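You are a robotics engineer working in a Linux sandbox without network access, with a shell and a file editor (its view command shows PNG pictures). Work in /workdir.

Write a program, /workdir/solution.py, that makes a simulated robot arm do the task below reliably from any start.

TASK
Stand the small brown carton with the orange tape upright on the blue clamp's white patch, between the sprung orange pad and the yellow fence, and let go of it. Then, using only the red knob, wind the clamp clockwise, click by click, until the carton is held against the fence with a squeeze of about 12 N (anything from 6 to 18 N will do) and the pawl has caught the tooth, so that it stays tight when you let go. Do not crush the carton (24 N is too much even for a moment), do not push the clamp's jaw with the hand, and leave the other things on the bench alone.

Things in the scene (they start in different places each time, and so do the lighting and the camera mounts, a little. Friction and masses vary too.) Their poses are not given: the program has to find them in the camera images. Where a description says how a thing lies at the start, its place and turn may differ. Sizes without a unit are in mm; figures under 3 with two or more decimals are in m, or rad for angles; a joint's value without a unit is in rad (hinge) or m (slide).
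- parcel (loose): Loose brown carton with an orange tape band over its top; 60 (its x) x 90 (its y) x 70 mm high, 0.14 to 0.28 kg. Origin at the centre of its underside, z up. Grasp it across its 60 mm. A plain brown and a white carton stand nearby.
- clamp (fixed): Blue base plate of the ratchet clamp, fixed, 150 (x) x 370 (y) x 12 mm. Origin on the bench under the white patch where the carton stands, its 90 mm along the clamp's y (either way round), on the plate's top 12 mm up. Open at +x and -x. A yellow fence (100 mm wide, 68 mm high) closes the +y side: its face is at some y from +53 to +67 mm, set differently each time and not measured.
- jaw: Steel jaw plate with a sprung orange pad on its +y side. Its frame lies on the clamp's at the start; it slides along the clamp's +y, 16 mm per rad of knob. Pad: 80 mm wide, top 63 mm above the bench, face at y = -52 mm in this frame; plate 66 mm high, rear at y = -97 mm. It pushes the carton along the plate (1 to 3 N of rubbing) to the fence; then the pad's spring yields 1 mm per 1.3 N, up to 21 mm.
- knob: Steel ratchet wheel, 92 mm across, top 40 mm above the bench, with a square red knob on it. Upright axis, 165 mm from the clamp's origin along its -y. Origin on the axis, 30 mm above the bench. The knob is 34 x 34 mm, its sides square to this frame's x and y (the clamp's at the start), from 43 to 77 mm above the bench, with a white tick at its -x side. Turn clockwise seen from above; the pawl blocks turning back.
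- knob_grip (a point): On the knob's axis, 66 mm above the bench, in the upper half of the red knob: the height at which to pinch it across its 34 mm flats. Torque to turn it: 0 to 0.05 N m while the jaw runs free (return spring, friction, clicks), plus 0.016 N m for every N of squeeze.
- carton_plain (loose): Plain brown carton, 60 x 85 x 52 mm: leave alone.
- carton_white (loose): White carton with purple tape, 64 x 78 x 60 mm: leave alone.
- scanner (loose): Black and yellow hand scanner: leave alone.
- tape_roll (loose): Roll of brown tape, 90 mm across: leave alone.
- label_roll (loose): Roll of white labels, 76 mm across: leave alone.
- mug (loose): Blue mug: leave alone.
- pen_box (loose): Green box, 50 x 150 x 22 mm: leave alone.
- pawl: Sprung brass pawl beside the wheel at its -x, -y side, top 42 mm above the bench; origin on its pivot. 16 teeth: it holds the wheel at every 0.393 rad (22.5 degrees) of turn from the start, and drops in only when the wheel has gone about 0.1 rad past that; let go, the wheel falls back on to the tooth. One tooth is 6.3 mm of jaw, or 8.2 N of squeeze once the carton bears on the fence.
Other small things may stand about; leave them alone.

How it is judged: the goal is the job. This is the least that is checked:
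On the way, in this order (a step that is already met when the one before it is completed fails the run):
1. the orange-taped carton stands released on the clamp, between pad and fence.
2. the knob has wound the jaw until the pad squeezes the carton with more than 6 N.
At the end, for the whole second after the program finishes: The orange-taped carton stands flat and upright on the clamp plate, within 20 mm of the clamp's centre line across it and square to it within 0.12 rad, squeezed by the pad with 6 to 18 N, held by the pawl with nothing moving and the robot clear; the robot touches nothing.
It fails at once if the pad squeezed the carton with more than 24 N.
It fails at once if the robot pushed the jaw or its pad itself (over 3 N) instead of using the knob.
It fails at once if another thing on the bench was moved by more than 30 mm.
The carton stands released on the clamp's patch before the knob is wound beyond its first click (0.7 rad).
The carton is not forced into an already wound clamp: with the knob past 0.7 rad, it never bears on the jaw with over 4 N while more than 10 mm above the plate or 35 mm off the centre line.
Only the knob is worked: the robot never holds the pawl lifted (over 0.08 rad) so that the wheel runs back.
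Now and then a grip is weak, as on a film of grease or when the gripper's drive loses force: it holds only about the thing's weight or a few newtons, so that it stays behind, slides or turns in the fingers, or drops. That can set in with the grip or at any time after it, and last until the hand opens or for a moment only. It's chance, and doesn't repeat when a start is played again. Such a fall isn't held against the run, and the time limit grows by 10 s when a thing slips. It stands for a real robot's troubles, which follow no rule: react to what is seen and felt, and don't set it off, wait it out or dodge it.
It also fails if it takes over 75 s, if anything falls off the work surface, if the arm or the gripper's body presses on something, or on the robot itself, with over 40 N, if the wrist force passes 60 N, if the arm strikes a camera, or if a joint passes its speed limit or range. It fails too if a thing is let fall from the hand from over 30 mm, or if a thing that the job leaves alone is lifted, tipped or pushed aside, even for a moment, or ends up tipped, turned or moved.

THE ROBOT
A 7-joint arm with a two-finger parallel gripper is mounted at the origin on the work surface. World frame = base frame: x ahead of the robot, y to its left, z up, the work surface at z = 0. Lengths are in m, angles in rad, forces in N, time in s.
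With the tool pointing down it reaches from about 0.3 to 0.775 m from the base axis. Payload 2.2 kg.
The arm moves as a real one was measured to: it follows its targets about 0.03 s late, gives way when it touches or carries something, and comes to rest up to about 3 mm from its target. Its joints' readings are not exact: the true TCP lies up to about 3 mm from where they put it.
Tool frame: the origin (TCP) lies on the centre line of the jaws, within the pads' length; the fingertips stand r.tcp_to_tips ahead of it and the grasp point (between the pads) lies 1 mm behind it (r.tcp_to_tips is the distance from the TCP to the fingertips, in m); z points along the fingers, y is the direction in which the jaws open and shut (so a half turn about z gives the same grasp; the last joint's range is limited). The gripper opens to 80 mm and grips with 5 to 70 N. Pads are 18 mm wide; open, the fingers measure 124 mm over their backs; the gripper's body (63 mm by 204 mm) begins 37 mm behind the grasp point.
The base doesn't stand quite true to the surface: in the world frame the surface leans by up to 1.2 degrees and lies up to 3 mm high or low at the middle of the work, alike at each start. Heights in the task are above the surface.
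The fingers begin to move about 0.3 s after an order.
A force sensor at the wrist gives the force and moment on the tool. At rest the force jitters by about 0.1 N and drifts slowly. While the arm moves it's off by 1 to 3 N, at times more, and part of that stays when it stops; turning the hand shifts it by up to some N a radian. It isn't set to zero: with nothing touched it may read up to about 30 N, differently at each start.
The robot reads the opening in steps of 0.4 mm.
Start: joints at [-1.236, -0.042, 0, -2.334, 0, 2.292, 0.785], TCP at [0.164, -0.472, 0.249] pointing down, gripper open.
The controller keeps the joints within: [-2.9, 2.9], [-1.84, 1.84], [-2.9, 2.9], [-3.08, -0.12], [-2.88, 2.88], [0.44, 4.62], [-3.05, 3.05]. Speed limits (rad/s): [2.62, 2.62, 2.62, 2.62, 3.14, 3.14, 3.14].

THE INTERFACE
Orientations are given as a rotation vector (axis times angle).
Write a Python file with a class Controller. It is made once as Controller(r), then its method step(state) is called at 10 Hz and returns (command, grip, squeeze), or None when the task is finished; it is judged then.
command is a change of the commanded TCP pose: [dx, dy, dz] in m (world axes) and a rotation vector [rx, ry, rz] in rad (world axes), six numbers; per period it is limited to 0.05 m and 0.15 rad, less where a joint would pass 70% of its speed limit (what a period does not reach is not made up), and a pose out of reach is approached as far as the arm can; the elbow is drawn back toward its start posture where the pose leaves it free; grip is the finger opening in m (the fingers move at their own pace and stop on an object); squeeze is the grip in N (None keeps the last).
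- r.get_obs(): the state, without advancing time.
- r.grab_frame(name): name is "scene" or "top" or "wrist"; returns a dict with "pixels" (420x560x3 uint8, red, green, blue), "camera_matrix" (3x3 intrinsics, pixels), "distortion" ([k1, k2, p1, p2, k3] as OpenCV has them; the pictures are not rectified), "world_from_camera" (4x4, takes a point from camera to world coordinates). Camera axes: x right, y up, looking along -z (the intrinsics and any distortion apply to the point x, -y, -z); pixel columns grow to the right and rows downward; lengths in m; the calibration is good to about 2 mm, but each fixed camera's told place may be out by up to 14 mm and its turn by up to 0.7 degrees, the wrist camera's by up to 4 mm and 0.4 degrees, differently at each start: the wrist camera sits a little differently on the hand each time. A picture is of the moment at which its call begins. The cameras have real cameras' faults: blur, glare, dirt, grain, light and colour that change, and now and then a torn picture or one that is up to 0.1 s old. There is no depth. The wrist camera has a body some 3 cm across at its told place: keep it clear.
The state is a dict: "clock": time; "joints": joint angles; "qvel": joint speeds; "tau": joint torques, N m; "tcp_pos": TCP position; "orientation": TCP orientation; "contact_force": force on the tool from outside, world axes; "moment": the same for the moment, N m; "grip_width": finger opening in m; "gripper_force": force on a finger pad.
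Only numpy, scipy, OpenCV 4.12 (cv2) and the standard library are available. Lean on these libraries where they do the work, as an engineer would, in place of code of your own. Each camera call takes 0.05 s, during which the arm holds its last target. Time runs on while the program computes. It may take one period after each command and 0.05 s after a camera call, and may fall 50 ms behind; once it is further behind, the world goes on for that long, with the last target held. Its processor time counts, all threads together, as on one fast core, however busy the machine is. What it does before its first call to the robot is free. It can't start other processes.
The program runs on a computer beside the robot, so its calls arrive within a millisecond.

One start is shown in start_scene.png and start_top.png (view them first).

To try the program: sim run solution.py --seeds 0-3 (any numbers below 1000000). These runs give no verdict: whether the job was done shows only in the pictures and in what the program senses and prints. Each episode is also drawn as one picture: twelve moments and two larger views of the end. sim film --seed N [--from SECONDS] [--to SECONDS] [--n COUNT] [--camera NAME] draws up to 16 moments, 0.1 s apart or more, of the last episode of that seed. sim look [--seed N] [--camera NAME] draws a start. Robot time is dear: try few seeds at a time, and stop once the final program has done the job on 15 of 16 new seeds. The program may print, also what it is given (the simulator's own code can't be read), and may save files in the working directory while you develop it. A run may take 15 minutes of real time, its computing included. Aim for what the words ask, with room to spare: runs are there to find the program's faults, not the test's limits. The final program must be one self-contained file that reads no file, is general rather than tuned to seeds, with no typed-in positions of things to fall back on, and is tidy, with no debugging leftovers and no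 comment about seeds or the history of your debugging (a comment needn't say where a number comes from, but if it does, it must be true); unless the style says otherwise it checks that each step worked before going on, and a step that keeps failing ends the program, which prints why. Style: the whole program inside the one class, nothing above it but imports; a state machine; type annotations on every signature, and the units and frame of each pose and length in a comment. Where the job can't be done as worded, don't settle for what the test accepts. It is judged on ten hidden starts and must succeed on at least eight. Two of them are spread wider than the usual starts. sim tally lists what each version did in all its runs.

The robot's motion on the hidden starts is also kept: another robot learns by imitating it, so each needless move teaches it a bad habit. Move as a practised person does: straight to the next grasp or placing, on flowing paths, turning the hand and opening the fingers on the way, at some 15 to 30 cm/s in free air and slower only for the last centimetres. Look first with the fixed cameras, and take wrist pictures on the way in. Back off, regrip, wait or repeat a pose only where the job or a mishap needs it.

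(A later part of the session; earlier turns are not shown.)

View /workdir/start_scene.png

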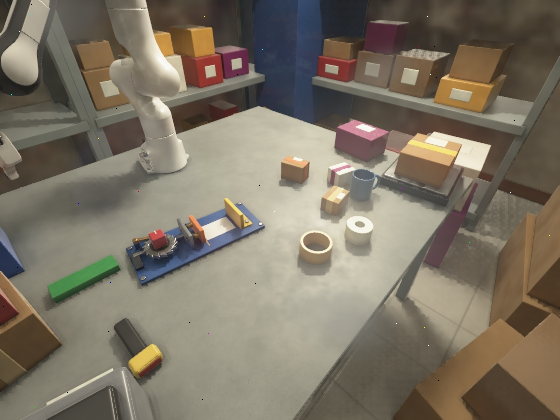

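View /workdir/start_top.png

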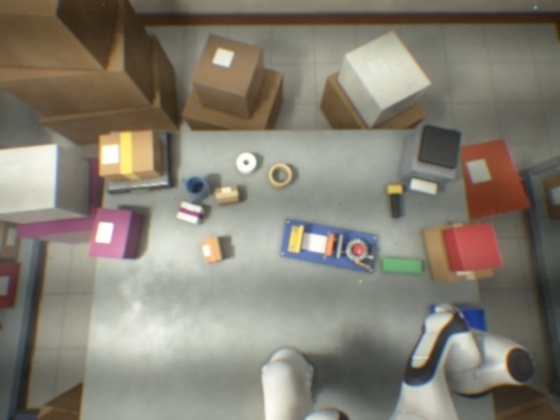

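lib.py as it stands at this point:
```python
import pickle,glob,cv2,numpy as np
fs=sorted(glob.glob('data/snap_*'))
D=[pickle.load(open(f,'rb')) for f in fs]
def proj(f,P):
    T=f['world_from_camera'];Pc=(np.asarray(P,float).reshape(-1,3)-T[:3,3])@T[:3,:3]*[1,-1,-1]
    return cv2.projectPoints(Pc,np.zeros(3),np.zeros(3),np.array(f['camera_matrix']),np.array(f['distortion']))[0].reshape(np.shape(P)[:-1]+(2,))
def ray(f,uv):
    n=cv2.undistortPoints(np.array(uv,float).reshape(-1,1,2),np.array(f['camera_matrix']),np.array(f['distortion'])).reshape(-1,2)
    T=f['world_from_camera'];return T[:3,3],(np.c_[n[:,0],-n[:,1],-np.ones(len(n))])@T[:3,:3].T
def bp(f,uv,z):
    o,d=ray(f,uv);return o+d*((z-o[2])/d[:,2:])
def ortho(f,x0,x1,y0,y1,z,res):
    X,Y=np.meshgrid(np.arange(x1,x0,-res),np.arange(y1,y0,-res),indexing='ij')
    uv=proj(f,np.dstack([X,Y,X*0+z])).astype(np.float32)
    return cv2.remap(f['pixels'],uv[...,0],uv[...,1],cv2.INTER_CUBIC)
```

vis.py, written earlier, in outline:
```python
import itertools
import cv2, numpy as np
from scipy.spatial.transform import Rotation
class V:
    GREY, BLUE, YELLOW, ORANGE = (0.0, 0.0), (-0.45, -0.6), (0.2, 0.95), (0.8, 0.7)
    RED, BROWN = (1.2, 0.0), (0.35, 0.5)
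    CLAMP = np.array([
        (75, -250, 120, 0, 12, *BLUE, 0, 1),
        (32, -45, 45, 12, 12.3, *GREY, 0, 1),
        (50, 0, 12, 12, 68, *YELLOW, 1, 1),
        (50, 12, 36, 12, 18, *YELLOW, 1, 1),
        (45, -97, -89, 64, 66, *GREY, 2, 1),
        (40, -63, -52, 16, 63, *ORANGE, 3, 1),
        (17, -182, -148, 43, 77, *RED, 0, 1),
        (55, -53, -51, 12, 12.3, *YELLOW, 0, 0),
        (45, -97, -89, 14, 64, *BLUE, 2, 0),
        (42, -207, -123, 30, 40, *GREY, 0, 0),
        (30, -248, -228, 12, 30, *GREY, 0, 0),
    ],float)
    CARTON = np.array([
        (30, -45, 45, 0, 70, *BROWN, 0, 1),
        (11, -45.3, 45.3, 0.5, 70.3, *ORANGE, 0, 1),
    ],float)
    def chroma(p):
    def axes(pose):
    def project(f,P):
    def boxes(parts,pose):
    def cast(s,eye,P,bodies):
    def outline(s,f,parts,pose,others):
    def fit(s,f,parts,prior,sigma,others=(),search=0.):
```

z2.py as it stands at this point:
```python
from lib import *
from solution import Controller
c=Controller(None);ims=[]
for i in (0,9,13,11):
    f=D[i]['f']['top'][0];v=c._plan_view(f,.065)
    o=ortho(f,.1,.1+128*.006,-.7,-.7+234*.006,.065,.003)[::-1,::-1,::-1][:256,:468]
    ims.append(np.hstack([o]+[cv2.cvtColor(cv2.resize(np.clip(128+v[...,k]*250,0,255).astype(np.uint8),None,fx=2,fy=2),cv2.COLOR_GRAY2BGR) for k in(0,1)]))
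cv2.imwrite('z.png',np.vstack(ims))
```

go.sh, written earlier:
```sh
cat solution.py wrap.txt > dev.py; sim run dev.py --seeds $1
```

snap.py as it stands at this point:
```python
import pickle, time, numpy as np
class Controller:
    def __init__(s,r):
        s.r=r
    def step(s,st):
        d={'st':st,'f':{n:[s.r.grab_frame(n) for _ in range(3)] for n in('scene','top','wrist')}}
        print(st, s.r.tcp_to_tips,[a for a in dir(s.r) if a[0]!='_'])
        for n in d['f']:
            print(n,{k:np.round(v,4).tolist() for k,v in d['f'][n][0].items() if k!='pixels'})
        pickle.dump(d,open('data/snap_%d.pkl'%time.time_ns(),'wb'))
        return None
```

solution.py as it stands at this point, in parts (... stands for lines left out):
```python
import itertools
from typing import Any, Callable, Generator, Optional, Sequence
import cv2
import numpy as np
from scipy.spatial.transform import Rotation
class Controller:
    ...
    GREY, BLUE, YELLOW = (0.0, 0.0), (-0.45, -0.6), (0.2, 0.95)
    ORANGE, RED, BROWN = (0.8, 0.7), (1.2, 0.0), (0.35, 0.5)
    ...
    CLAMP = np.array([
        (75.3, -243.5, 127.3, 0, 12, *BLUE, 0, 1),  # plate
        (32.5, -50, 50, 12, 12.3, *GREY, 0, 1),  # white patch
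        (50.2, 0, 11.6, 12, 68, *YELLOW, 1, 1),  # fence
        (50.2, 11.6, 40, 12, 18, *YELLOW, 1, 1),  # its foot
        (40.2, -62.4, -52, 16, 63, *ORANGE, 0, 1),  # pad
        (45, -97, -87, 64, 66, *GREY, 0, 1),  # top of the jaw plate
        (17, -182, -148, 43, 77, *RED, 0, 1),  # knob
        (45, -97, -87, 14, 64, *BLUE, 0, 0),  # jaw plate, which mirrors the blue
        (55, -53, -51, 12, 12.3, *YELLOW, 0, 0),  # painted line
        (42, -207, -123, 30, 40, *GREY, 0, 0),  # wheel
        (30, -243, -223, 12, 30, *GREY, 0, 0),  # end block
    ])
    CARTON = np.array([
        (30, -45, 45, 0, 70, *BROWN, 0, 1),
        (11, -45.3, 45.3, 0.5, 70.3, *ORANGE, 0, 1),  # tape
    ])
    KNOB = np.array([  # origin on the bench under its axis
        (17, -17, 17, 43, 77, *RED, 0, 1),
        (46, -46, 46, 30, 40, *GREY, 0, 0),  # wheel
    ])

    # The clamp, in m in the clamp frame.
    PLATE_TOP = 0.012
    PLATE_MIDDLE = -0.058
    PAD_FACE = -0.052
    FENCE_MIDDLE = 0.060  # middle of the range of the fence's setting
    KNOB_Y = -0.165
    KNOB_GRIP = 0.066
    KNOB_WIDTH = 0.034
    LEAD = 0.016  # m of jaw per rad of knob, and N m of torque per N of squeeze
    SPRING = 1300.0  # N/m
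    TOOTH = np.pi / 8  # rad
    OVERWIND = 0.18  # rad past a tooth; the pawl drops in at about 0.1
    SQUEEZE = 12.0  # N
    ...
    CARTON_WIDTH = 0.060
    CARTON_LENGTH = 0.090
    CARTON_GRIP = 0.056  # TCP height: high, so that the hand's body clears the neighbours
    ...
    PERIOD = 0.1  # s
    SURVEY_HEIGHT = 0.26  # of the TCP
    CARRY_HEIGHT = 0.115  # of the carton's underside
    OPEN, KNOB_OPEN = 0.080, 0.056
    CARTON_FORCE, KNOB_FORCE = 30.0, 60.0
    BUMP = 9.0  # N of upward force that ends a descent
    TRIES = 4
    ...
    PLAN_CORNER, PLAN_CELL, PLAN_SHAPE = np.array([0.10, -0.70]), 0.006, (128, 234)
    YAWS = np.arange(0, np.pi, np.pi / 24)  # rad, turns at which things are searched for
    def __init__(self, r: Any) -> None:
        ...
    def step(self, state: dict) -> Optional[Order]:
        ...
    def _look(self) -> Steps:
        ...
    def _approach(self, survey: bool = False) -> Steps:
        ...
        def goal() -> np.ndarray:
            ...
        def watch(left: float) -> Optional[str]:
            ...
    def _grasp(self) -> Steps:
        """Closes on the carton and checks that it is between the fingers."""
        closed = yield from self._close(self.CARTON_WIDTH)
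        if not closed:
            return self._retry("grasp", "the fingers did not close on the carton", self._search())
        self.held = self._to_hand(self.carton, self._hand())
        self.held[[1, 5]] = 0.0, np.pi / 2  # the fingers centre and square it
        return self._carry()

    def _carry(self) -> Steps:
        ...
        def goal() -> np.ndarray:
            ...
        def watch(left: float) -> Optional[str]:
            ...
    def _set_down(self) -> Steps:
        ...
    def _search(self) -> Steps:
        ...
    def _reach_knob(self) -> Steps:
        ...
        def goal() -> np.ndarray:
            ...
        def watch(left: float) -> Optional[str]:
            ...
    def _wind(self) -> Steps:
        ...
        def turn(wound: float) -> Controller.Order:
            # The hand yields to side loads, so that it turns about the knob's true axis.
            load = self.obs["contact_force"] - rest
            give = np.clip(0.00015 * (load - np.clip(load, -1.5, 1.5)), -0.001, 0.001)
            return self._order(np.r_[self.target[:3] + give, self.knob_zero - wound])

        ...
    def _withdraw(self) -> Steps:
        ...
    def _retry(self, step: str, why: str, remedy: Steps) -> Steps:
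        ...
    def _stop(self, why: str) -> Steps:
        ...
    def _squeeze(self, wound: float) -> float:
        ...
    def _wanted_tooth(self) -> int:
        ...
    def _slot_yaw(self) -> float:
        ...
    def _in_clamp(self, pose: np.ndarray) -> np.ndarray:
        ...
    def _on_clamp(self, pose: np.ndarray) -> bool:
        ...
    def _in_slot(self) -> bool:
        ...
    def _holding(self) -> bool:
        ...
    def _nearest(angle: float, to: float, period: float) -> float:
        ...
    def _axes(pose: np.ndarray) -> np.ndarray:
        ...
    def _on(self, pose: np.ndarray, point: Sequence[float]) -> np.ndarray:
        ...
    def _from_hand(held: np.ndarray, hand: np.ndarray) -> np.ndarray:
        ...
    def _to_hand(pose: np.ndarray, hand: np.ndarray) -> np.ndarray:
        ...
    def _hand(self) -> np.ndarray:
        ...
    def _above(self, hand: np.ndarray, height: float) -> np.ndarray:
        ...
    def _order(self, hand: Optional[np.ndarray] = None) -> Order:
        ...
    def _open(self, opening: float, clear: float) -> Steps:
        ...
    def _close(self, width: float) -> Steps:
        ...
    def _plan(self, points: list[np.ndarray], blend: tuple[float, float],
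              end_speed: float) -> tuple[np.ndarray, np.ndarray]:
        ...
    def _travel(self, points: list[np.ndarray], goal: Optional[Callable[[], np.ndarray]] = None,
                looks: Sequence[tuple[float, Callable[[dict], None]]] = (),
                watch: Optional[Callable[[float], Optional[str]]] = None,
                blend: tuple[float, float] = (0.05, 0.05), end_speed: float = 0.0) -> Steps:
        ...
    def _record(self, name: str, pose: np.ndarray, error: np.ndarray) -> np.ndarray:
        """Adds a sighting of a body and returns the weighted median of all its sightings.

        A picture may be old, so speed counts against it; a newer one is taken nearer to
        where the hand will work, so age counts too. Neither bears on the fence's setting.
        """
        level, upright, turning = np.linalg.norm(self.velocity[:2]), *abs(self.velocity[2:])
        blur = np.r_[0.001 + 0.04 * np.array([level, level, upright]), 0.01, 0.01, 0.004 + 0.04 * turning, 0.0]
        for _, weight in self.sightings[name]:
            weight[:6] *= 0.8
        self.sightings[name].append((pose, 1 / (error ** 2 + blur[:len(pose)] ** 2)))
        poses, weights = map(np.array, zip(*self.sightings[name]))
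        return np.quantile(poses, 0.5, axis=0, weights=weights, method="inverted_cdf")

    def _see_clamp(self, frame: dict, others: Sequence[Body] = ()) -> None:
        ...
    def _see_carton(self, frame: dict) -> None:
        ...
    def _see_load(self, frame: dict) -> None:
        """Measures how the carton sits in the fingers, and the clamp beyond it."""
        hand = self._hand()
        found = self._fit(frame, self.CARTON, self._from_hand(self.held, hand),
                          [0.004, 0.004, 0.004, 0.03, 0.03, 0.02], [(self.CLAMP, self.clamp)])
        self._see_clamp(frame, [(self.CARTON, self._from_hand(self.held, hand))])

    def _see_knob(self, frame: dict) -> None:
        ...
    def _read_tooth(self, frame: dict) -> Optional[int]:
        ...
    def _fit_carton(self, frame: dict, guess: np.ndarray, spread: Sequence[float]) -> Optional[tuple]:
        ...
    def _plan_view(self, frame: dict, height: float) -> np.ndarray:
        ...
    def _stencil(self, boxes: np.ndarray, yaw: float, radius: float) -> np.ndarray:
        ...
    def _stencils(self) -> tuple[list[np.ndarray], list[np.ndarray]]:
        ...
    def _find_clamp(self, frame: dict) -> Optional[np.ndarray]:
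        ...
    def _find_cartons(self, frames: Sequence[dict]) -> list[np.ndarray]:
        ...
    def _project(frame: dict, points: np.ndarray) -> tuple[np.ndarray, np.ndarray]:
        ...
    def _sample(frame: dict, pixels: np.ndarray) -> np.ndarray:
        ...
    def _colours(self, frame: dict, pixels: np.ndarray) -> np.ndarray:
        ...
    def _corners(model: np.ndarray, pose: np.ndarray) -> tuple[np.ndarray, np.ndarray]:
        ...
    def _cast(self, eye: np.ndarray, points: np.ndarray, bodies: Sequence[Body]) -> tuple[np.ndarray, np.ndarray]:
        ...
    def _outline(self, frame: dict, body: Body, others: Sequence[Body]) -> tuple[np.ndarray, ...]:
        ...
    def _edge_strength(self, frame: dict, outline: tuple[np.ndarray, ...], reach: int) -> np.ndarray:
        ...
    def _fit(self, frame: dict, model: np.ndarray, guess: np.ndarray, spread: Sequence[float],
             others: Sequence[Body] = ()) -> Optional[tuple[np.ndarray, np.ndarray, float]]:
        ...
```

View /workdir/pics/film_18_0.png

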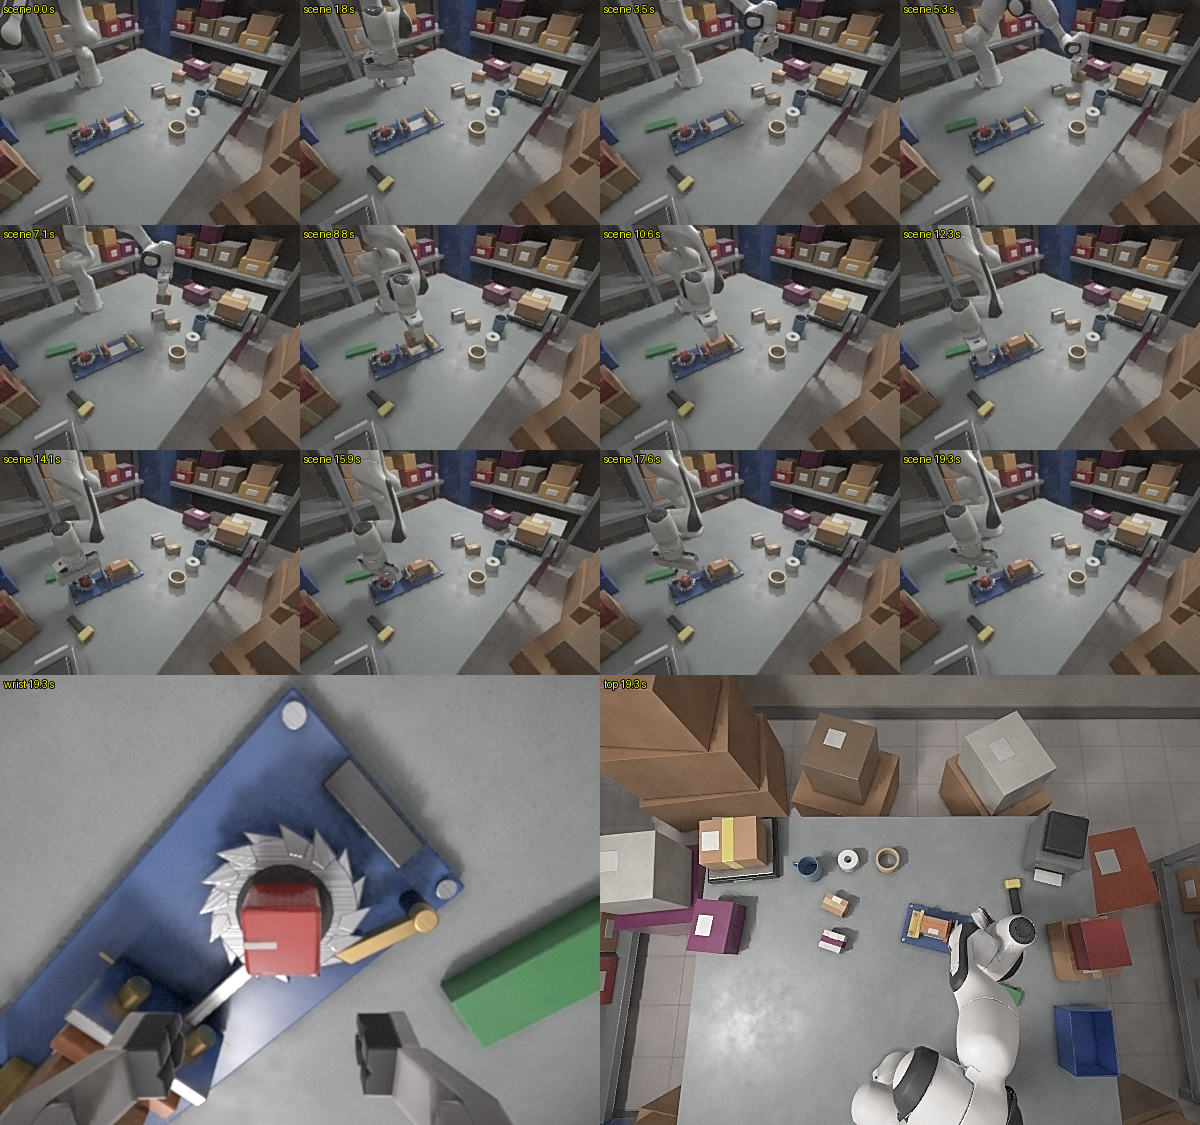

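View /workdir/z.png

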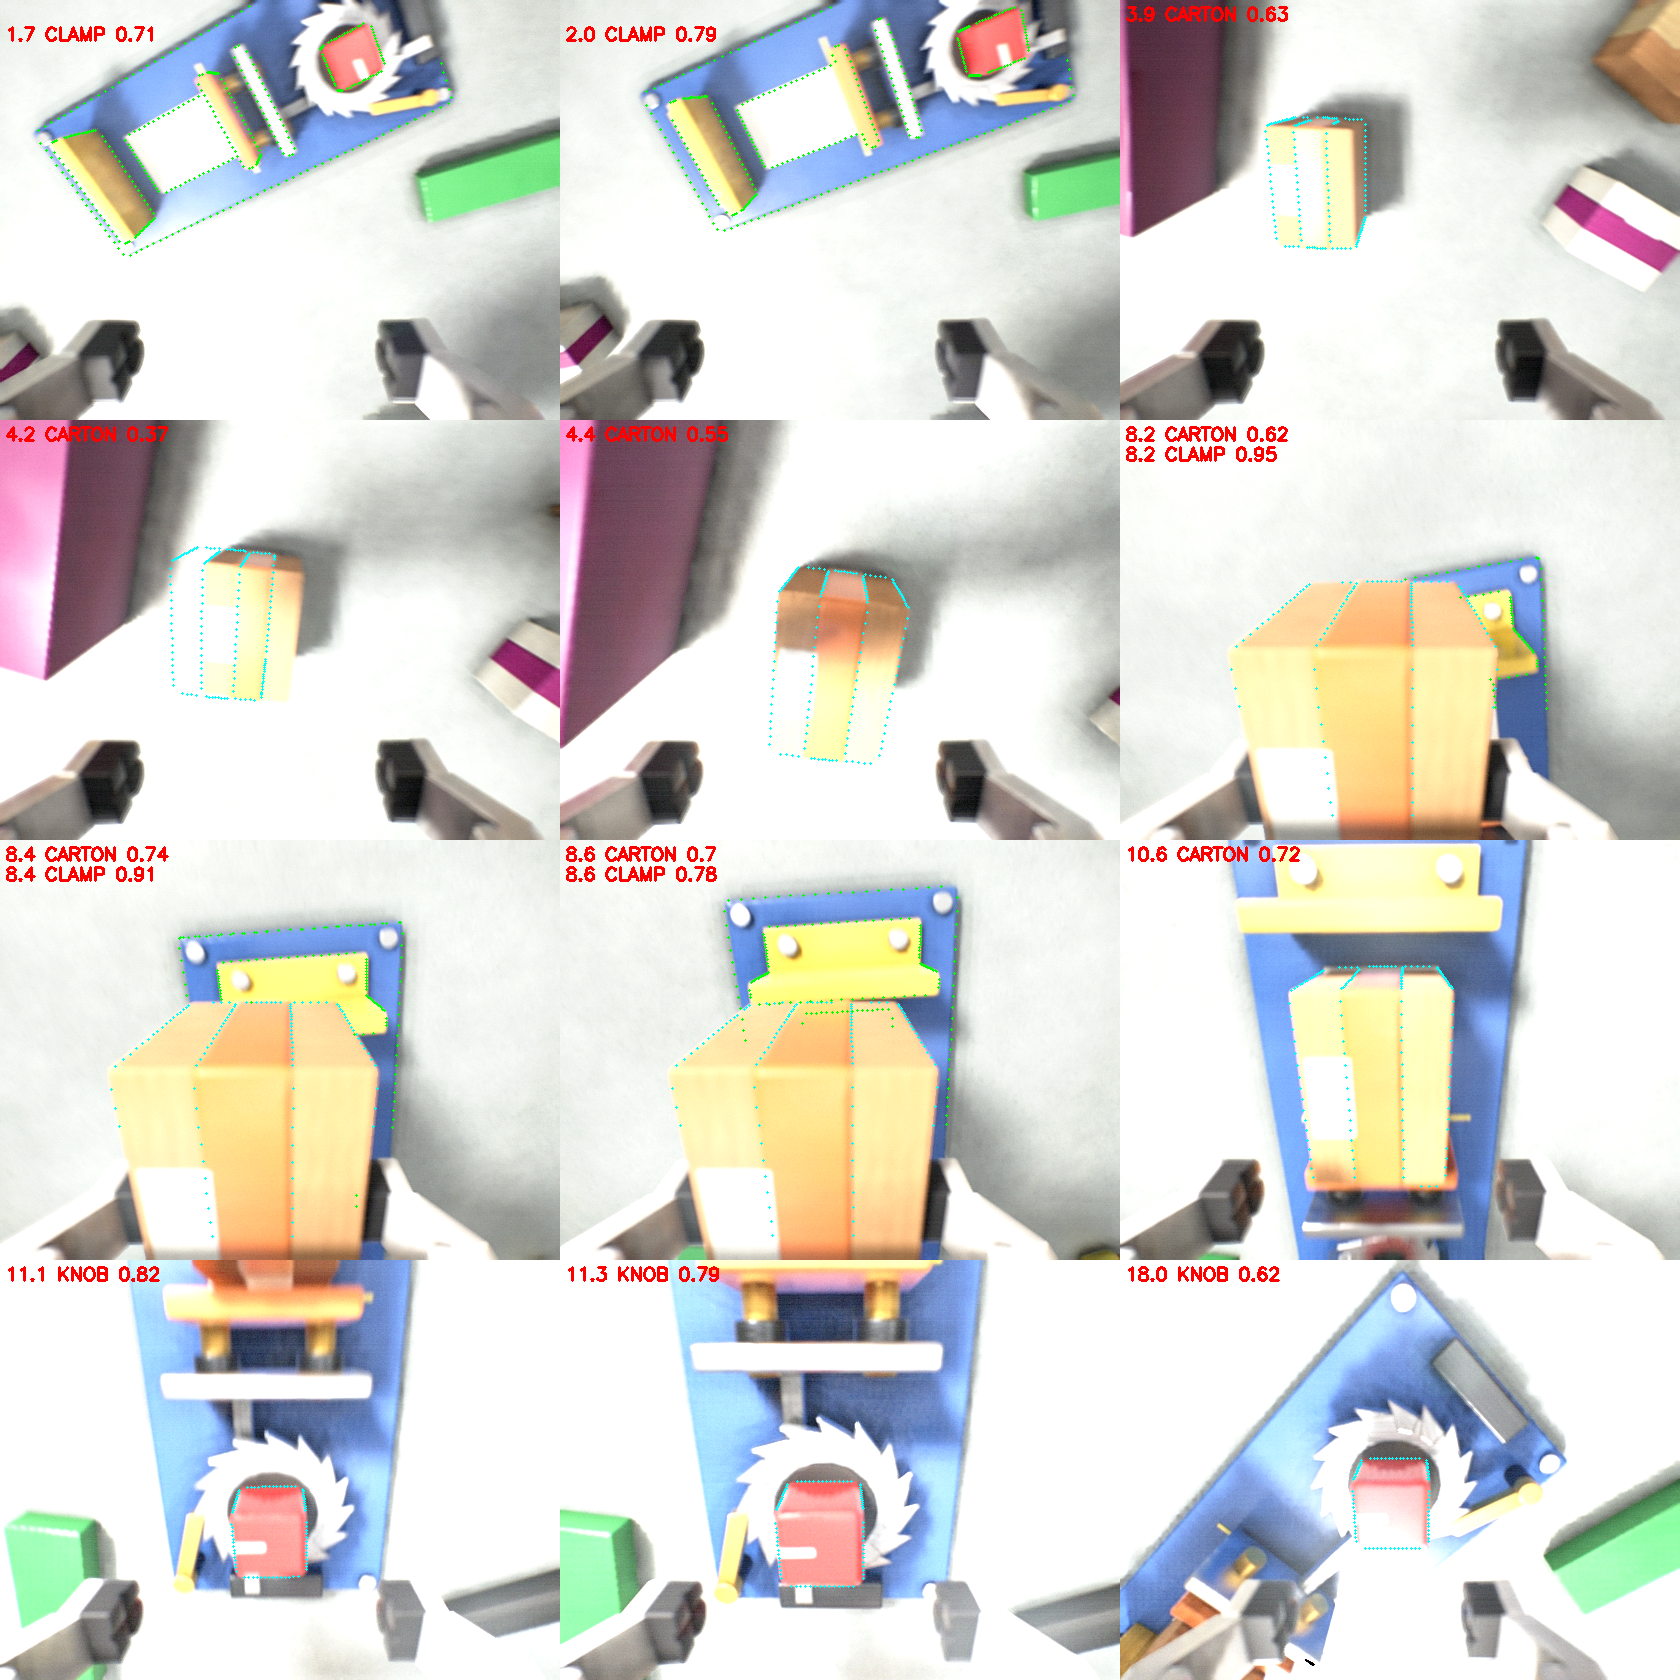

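```bash
cd /workdir; export OMP_NUM_THREADS=1 OPENBLAS_NUM_THREADS=1; cat > z2.py <<'E'
from lib import *
from vis import *
np.set_printoptions(precision=1,suppress=True,linewidth=200)
L=pickle.load(open(sorted(glob.glob('data/fly_*'))[-1],'rb'))
v=V();v.gam=2;C=V.CLAMP.copy();C[0,1:3]=-245,125;C[1,:3]=33,-48,48;C[3,2]=40;C[5,1]=-64;C[7,1:3]=-52,-50;C[7,8]=0
fr=[l[3] for l in L if l[0]=='f' and l[1]!='move'];sig=np.array([.01,.01,.005,.015,.015,.04,1e-5,1e-5,1e-5])
p0=np.array([.63,-.044,-.005,0,0,-.11,.06,0,0])
free=[(0,2),(1,0),(1,1),(1,2),(2,0),(2,1),(2,2),(3,0),(3,2),(3,4),(4,0),(4,1),(4,2),(5,0),(5,1),(5,2),(5,3),(6,0),(6,1),(6,2),(6,3),(6,4)]
v.wins=(0,7,5,5)
for it in range(6):
    H=np.eye(len(free))/4;b=np.zeros(len(free));ee=[]
    for f in fr:
        r=v.fit(f,C,p0,sig)
        if not r or r[3]<100:continue
        Pl,K,g,_,_=v.dbg;e,good,_=v.res;J=v.J
        lo,hi=v.boxes(C,r[0]);B=np.zeros((len(e),len(free)))
        for j,(k,c) in enumerate(free):
            m=K==k
            if c==0:B[:,j]=m*(abs(abs(Pl[:,0])-hi[k,0])<2e-4)*np.sign(Pl[:,0])*g[:,0]
            else:
                ax=1+(c>2);B[:,j]=m*(abs(Pl[:,ax]-(lo if c%2 else hi)[k,ax])<2e-4)*g[:,ax]
        B/=1e3;w=good/(1+(e/(3 if it<3 else 1))**2)
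        A=J.T@(w[:,None]*J)+np.diag(sig**-2.);X=J.T@(w[:,None]*B)
        H+=B.T@(w[:,None]*B)-X.T@np.linalg.solve(A,X);b+=B.T@(w*e)-X.T@np.linalg.solve(A,J.T@(w*e)+(p0-r[0])/sig**2);ee.append(r[2])
    d=np.linalg.solve(H,b)
    for j,(k,c) in enumerate(free):C[k,c]+=d[j]
    print(np.round(ee,2))
print(C[:7,:5])
sig[6]=.005;ims=[]
for l in L:
    if l[0]=='f':
        r=v.fit(l[3],C,p0,sig)
        if r:print(l[1],r[0][:7]*1e3,round(r[1][6]*1e3,2),round(r[2],2),r[3])
        if l[1] in('c1','c2','c3','c4'):ims.append(draw(v,l[3],1.6))
ims=ims[::2]
cv2.imwrite('z.png',np.vstack([np.hstack(ims[i:i+2]) for i in range(0,4,2)]))
E
python3 z2.py
```

View /workdir/z.png

```text
[0.7 0.7 0.9 0.9 0.8 0.8 0.8 0.8]
[0.8 0.8 1.  1.  0.7 0.7 0.8 0.8 0.9 0.9]
[0.8 0.8 1.  1.  0.7 0.7 0.8 0.8 0.9 0.9]
[0.8 0.8 1.  1.  0.7 0.7 0.8 0.8 0.9 0.9]
[0.8 0.8 1.  1.  0.7 0.7 0.8 0.8 0.9 0.9]
[0.8 0.8 0.9 1.  0.7 0.7 0.8 0.8 0.9 0.9]
[[  75.  -245.   126.8    0.    12. ]
 [  32.6  -48.    50.    12.    12.3]
 [  50.6    2.5   13.7   12.    68. ]
 [  50.8   12.    42.8   12.    15.6]
 [  45.   -97.3  -86.9   64.    66. ]
 [  40.   -62.6  -51.7   16.    63. ]
 [  16.9 -182.4 -148.6   46.4   77.4]]
move [ 632.1  -42.6   -4.7   -0.6    0.2 -103.4   60. ] 5.0 1.0 27
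move [ 630.6  -44.9   -9.3  -10.3   -0.8 -106.3   60. ] 5.0 0.92 148
move [ 630.2  -46.2   -9.   -17.7   -5.2 -105.6   60.6] 0.67 0.82 244
move [ 629.4  -45.9  -10.   -13.2   -1.7 -106.8   59.8] 0.51 0.71 287
c0 [ 628.8  -46.   -10.8  -12.5   -3.9 -107.3   60.1] 0.48 0.77 306
c0 [ 628.8  -46.   -10.8  -12.4   -3.3 -107.3   60.1] 0.48 0.77 306
move [ 628.7  -45.9  -11.   -12.4   -3.7 -106.3   60. ] 0.47 0.75 301
move [ 628.9  -46.3  -10.2  -10.   -10.5 -103.3   59.9] 0.44 0.83 289
move [ 629.4  -46.1   -6.6    7.6    1.6 -104.5   59.6] 0.53 0.91 249
move [ 631.3  -46.    -9.8    9.9    5.3 -100.6   58. ] 0.69 0.85 151
move [ 629.5  -46.6   -7.3   -0.7   -1.9 -111.1   58.6] 1.9 0.87 40
move [ 629.   -46.4   -7.9  -18.9    3.4 -114.9   58.2] 0.58 0.92 217
move [ 629.7  -46.3   -8.9   -8.6   -6.9 -112.8   59. ] 0.36 0.99 276
c1 [ 629.6  -45.9   -9.    -6.4   -5.4 -108.8   59.4] 0.39 0.95 249
c1 [ 629.6  -46.    -8.9   -6.8   -6.3 -108.6   59.4] 0.39 0.95 248
move [ 629.8  -46.    -9.2    0.7   -6.6 -110.7   59.8] 0.51 0.78 205
move [ 631.   -43.8   -8.1   -3.8   -5.3 -110.    60. ] 5.0 0.59 123
c2 [ 630.8  -43.2   -8.8  -10.7   -3.2 -108.7   60. ] 5.0 0.67 116
c2 [ 630.9  -43.2   -8.5  -10.6   -5.5 -108.7   60. ] 5.0 0.7 120
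c3 [ 628.6  -46.7   -9.5  -13.6   -7.3 -106.7   59.9] 0.49 0.84 290
c3 [ 628.5  -46.7   -9.5  -13.4   -7.5 -106.6   60. ] 0.48 0.84 290
c4 [ 626.3  -44.8   -9.3  -10.1   -4.1 -109.9   61. ] 0.7 0.89 261
c4 [ 626.3  -44.9   -9.2   -9.7   -4.5 -109.8   61. ] 0.71 0.9 265
```

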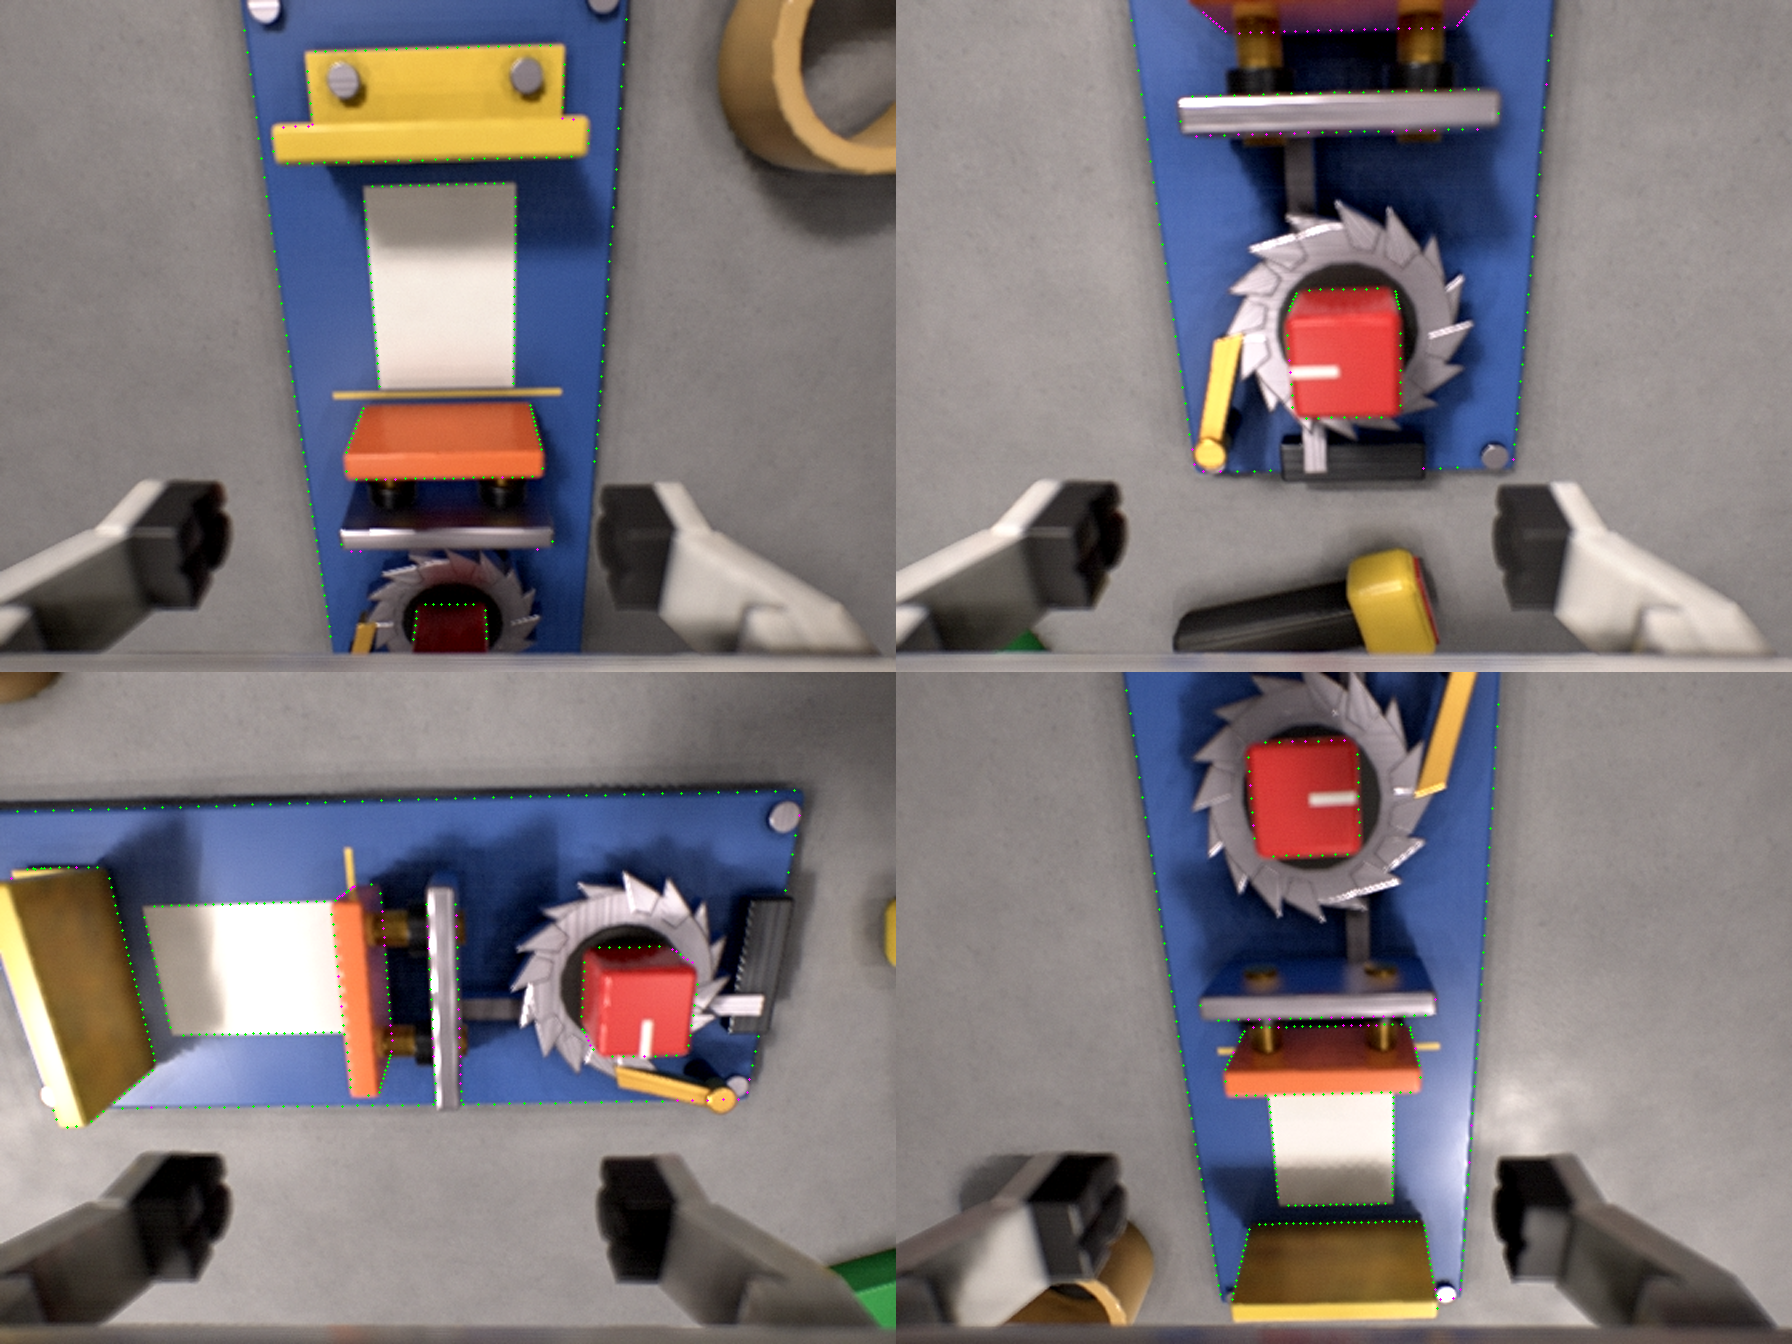

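```bash
cd /workdir; python3 - <<'E'
s=open('wrap.txt').read()
s=s.replace("    def step(s,st):",'''    INSPECT=True
    def _withdraw(s):
        n=yield from super()._withdraw()
        if n is None and s.INSPECT:return s._inspect()
        return n
    def _inspect(s):
        yield from s._travel([np.r_[s._on(s.clamp,[-.06,-.035,.17]),s.clamp[5]]])
        yield s._order();yield s._order()
        s.log.append(('insp',s.r.grab_frame('wrist')['pixels'],s.r.last,s.clamp.copy(),s.tooth))
    def step(s,st):''')
open('wrap.txt','w').write(s)
s=open('solution.py').read()
def rep(a,b):
    global s
    assert s.count(a)==1,a
    s=s.replace(a,b)
rep('''        hand = self._hand()
        found = self._fit(frame, self.CARTON, self._from''','''        tool = frame["world_from_camera"] @ self.tool_in_camera
        hand = np.r_[tool[:3, 3], self._nearest(np.arctan2(tool[1, 0], tool[0, 0]), self.target[3], 2 * np.pi)]
        found = self._fit(frame, self.CARTON, self._from''')
rep('''        self.held = self._to_hand(self.carton, self._hand())
''','''        tool = np.eye(4)
        tool[:3] = np.c_[Rotation.from_rotvec(self.obs["orientation"]).as_matrix(), self.obs["tcp_pos"]]
        self.tool_in_camera = np.linalg.inv(self.r.grab_frame("wrist")["world_from_camera"]) @ tool
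        self.held = self._to_hand(self.carton, self._hand())
''')
rep("0.00015 * (load","0.0003 * (load")
rep("0.001 + 0.04 * np.array","0.001 + 0.015 * np.array");rep("0.004 + 0.04 * turning","0.004 + 0.015 * turning")
rep("(17, -182, -148, 43,","(17, -182, -148, 46,");rep("(17, -17, 17, 43,","(17, -17, 17, 46,")
open('solution.py','w').write(s)
E
sh go.sh 0,1,2 || sh go.sh 0-2
cat > insp.py <<'E'
import sys,pickle,glob,os,cv2,numpy as np
from lib import proj
from solution import Controller
c=Controller(None);ims=[]
for fn in sys.argv[1:]:
    L=pickle.load(open(fn,'rb'));I=[l for l in L if l[0]=='insp']
    if not I:continue
    _,_,f,cl,tooth=I[0];f=dict(f)
    M=c.CLAMP.copy();tr=tooth*np.pi/8*16
    M[[5,7],1:3]+=tr;M[6,8]=0;M[4,8]=0;M[1,8]=0;M[4,1:3]+=cl[6]*1e3-38
    car=np.r_[c._on(cl,[0,cl[6]-.045,.012]),cl[3:6]]
    r=c._fit(f,M,cl,[.006,.006,.004,.01,.01,.02,.004],[(c.CARTON,car)]);p=r[0]
    rc=c._fit(f,c.CARTON,np.r_[c._on(p,[0,p[6]-.045,.012]),p[3:6]],[.005,.005,.003,.01,.01,.03],[(M,p)])
    c.clamp=p;cc=c._in_clamp(rc[0])
    y,x=np.meshgrid(np.arange(.09,-.09,-.0002),np.arange(.05,-.05,-.0004))
    P=np.dstack([x,y,x*0+.064])@c._axes(p).T+p[:3]
    im=cv2.remap(f['pixels'],proj(f,P).astype(np.float32),None,cv2.INTER_CUBIC)[...,::-1].copy()
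    ch=np.log(im.astype(float)+12);rg=(ch[...,2]-ch[...,0])[np.r_[35:50,115:135,200:215]].mean(0)
    print(fn,'tooth',tooth,'fence used %.1f now %.1f'%(cl[6]*1e3,p[6]*1e3),'carton',(cc*1e3).round(1),'skew %.3f'%c._nearest(rc[0][5]-p[5],0,np.pi),'tilt',(rc[0][3:5]-p[3:5]).round(3),'sq by carton %.1f by fence %.1f'%(1.3*(tr-(cc[1]*1e3-45+52)),1.3*(tr-(cl[6]*1e3-38))))
    for yy,col in((-97+tr,(0,255,0)),(-87+tr,(0,255,0)),(cl[6]*1e3,(0,0,255)),(cl[6]*1e3-100,(255,0,255))):im[::3,int(round((90-yy)*5))]=col
    ims.append(im)
ims+=[ims[0]*0]*(len(ims)%2)
cv2.imwrite('z.png',np.vstack([np.hstack(ims[i:i+2]) for i in range(0,len(ims),2)]))
E
python3 insp.py $(ls -t data/run_* | head -3)
```

View /workdir/z.png

```text
seed 0: ran (21.02 s, 0.07 s of it while the program computed)
  peaks (forces smoothed over 0.04 s; joint_speed as a share of its limit): {'wrist_N': 8.86, 'joint_speed': 0.42}
  printed:
    done: the pawl holds tooth 6, squeeze about 8.3 N
    data/run_218016411.pkl
seed 1: ran (18.61 s, 0.06 s of it while the program computed)
  peaks (forces smoothed over 0.04 s; joint_speed as a share of its limit): {'wrist_N': 7.87, 'joint_speed': 0.59}
  printed:
    done: the pawl holds tooth 5, squeeze about 9.6 N
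    data/run_218013645.pkl
seed 2: ran (19.45 s)
  peaks (forces smoothed over 0.04 s; joint_speed as a share of its limit): {'wrist_N': 8.91, 'joint_speed': 0.58}
  printed:
    done: the pawl holds tooth 6, squeeze about 12.5 N
    data/run_218016651.pkl
seed 0 drawn, picture: /workdir/pics/film_21_0.png
seed 1 drawn, picture: /workdir/pics/film_21_1.png
seed 2 drawn, picture: /workdir/pics/film_21_2.png
3 run
data/run_218016651.pkl tooth 6 fence used 66.1 now 66.3 carton [-0.1 20.1 15.1] skew -0.001 tilt [ 0.003 -0.001] sq by carton 13.8 by fence 12.5
data/run_218016411.pkl tooth 6 fence used 69.3 now 69.4 carton [ 0.5 21.8 16. ] skew -0.005 tilt [0.001 0.   ] sq by carton 11.5 by fence 8.3
data/run_218013645.pkl tooth 5 fence used 62.0 now 62.0 carton [-3.4 15.4 15.2] skew -0.003 tilt [ 0.003 -0.001] sq by carton 11.7 by fence 9.6
```

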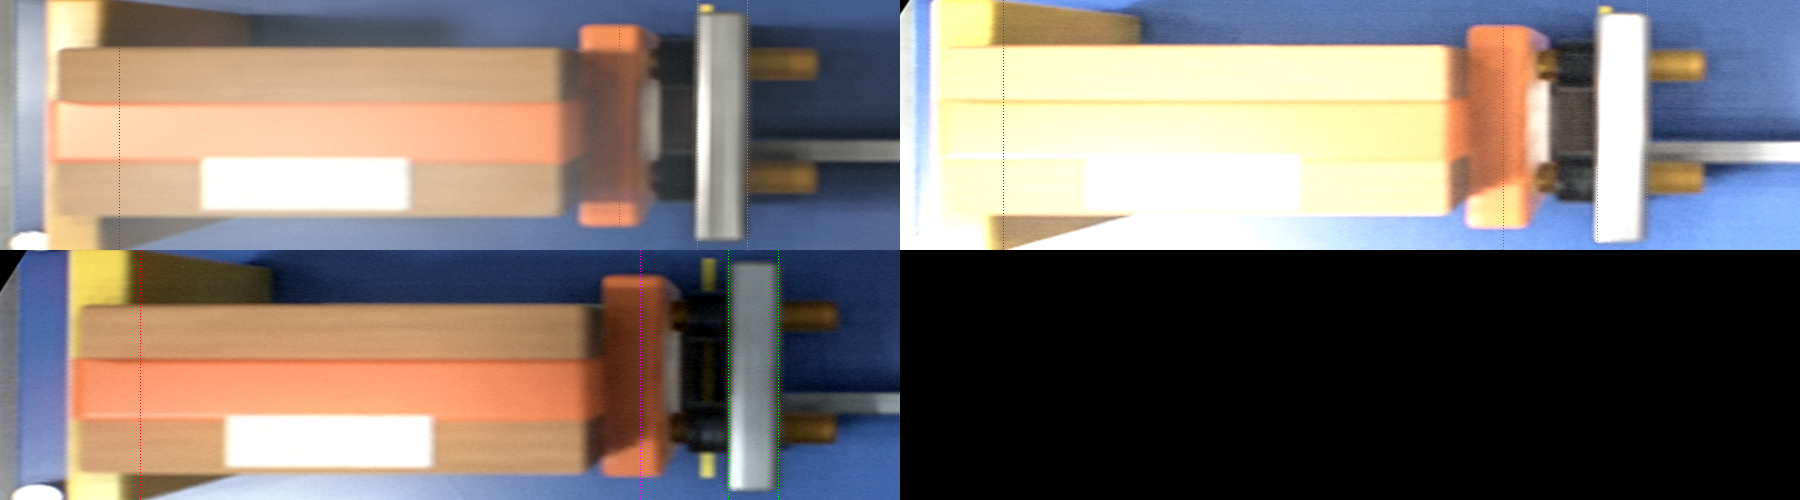

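```bash
cd /workdir; export OMP_NUM_THREADS=1 OPENBLAS_NUM_THREADS=1; cat > z2.py <<'E'
from lib import *
from solution import Controller
c=Controller(None)
L=pickle.load(open(sorted(glob.glob('data/fly_*'))[-1],'rb'))
F={l[1]:l[3] for l in L if l[0]=='f'}
p0=np.array([.63,-.046,-.008,0,0,-.108,.062]);ims=[]
for k,z,y0 in(('c1',.068,.09),('c3',.012,.09),('c4',.012,.09),('c0',.012,.09),('c1',.012,.01),('c3',.063,.01),('c1',.063,.01),('c4',.063,.01)):
    f=dict(F[k]);p=c._fit(f,c.CLAMP,p0,[.005,.005,.004,.01,.01,.02,.003])[0]
    y,x=np.meshgrid(np.arange(y0,y0-.09,-.0001),np.arange(.06,-.06,-.0004))
    P=np.dstack([x,y,x*0+z])@c._axes(p).T+p[:3]
    im=cv2.remap(f['pixels'],proj(f,P).astype(np.float32),None,cv2.INTER_CUBIC)[...,::-1].copy()
    im[::4,::100]=(0,255,0);cv2.putText(im,'%s z=%g y0=%g fence %.1f'%(k,z,y0,p[6]*1e3),(5,20),0,.7,(0,0,255),2);ims.append(im[:,:900])
cv2.imwrite('z.png',np.vstack([np.hstack(ims[i:i+2]) for i in range(0,8,2)]))
E
python3 z2.py
```

View /workdir/z.png

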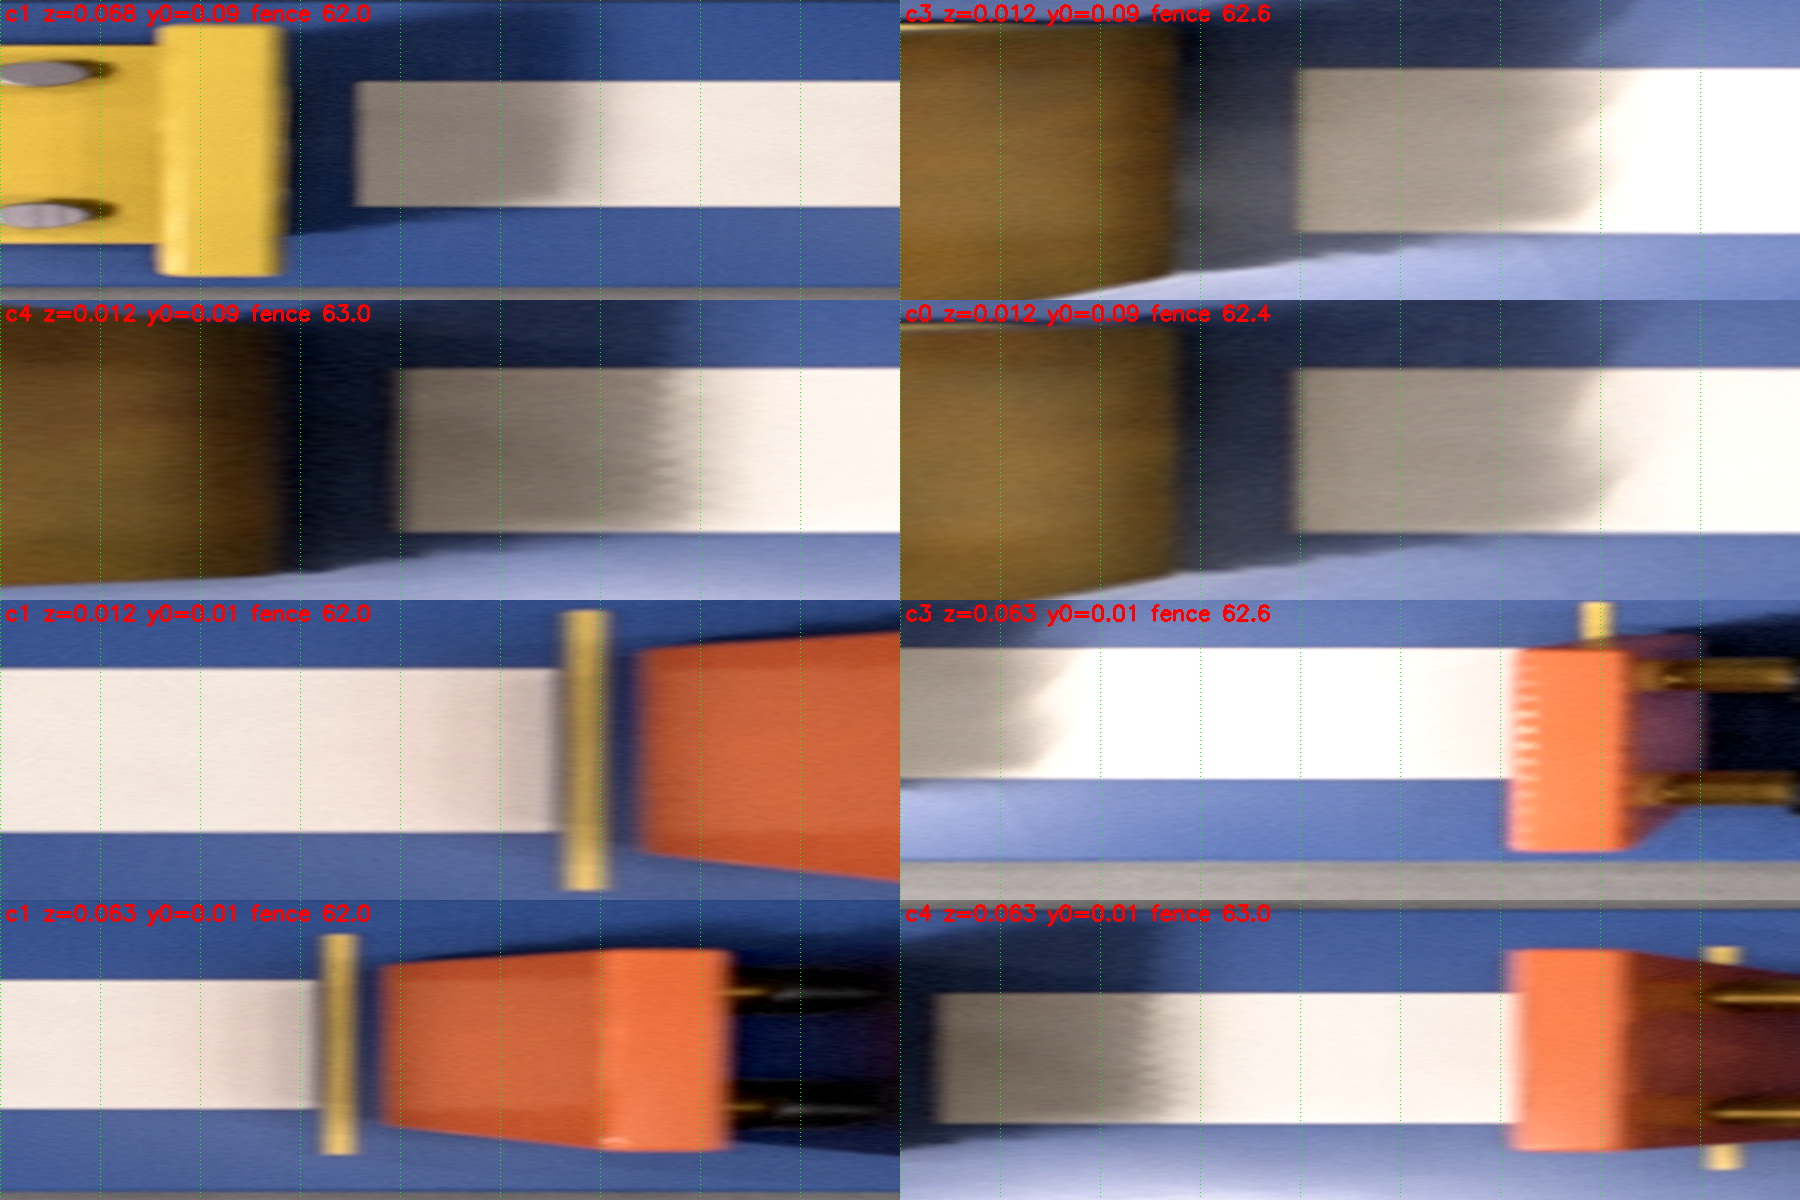

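```bash
cd /workdir; export OMP_NUM_THREADS=1 OPENBLAS_NUM_THREADS=1; cat > z2.py <<'E'
from lib import *
from vis import *
np.set_printoptions(precision=1,suppress=True,linewidth=200)
L=pickle.load(open(sorted(glob.glob('data/fly_*'))[-1],'rb'))
v=V();v.gam=2;C=V.CLAMP.copy();C[0,1:3]=-245,125;C[1,:3]=32.5,-48,48;C[3,2]=40;C[5,1]=-64;C[7,1:3]=-52,-50;C[6,3]=46;C[4,2]=C[8,2]=-88
fr=[(l[3],np.array([.63,-.044,-.005,0,0,-.11,.06,0,0])) for l in L if l[0]=='f' and l[1] in('c0','c1','c2','c3','c4')]
for fn in sorted(glob.glob('data/run_*'))[1:]:
    fr+=[(l[3],np.r_[l[8][0][:6],l[8][0][6]-.0026,0,0]) for l in pickle.load(open(fn,'rb')) if l[0]=='fit' and l[2]=='_approach' and l[4]=='CLAMP' and l[8]]
sig=np.array([.01,.01,.005,.015,.015,.04,.004,1e-5,1e-5])
free=[(0,0),(0,1),(0,2),(1,0),(2,0),(2,2),(3,0),(3,2),(4,0),(4,1),(4,2),(5,0),(5,3),(6,0),(6,3)]
v.wins=(0,7,5,5)
for it in range(6):
    H=np.eye(len(free))/4;b=np.zeros(len(free));ee=[];ff=[]
    for f,p0 in fr:
        r=v.fit(f,C,p0,sig)
        if not r or r[3]<100:continue
        Pl,K,g,_,_=v.dbg;e,good,_=v.res;J=v.J
        lo,hi=v.boxes(C,r[0]);B=np.zeros((len(e),len(free)))
        for j,(k,c) in enumerate(free):
            m=K==k
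            if c==0:B[:,j]=m*(abs(abs(Pl[:,0])-hi[k,0])<2e-4)*np.sign(Pl[:,0])*g[:,0]
            else:
                ax=1+(c>2);B[:,j]=m*(abs(Pl[:,ax]-(lo if c%2 else hi)[k,ax])<2e-4)*g[:,ax]
        B/=1e3;w=good/(1+(e/(3 if it<3 else 1.5))**2)
        A=J.T@(w[:,None]*J)+np.diag(sig**-2.);X=J.T@(w[:,None]*B)
        H+=B.T@(w[:,None]*B)-X.T@np.linalg.solve(A,X);b+=B.T@(w*e)-X.T@np.linalg.solve(A,J.T@(w*e)+(p0-r[0])/sig**2);ee.append(r[2]);ff.append(r[0][[2,6]]*1e3)
    d=np.linalg.solve(H,b)
    for j,(k,c) in enumerate(free):C[k,c]+=d[j]
    if it in(0,5):print(np.mean(ee),(np.array(ee)*100).round());print(np.array(ff).T)
print(C[:7,:5])
E
python3 z2.py
```

```text
0.7503767189234509 [73. 73. 95. 94. 81. 80. 84. 84. 81. 77. 67. 68. 59. 73. 47. 63.]
[[-9.  -8.9 -8.6 -8.7 -8.1 -8.1 -8.2 -8.1 -8.7 -9.1 -8.5 -3.4 -4.2 -5.  -7.  -7. ]
 [60.8 60.8 60.4 60.5 60.7 60.8 61.3 61.5 60.9 60.1 60.4 67.7 67.4 67.8 64.2 64.4]]
0.7516253190693009 [73. 74. 96. 96. 65. 69. 81. 79. 89. 89. 79. 79. 65. 71. 62. 72. 48. 63.]
[[-7.9 -8.1 -7.9 -7.8 -7.8 -7.6 -7.6 -7.6 -7.5 -7.5 -7.8 -7.8 -7.7 -2.4 -3.2 -4.  -5.5 -6.7]
 [60.8 60.8 59.9 59.8 60.  60.  60.8 60.9 61.6 61.7 60.9 60.6 59.6 67.7 67.3 67.  64.  64.2]]
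[[  74.6 -244.5  123.8    0.    12. ]
 [  32.6  -48.    48.    12.    12.3]
 [  50.2    0.    10.6   12.    68. ]
 [  50.2   12.    39.9   12.    18. ]
 [  44.7  -97.8  -87.1   64.    66. ]
 [  39.4  -64.   -52.    20.3   63. ]
 [  16.9 -182.  -148.    47.    77. ]]
```

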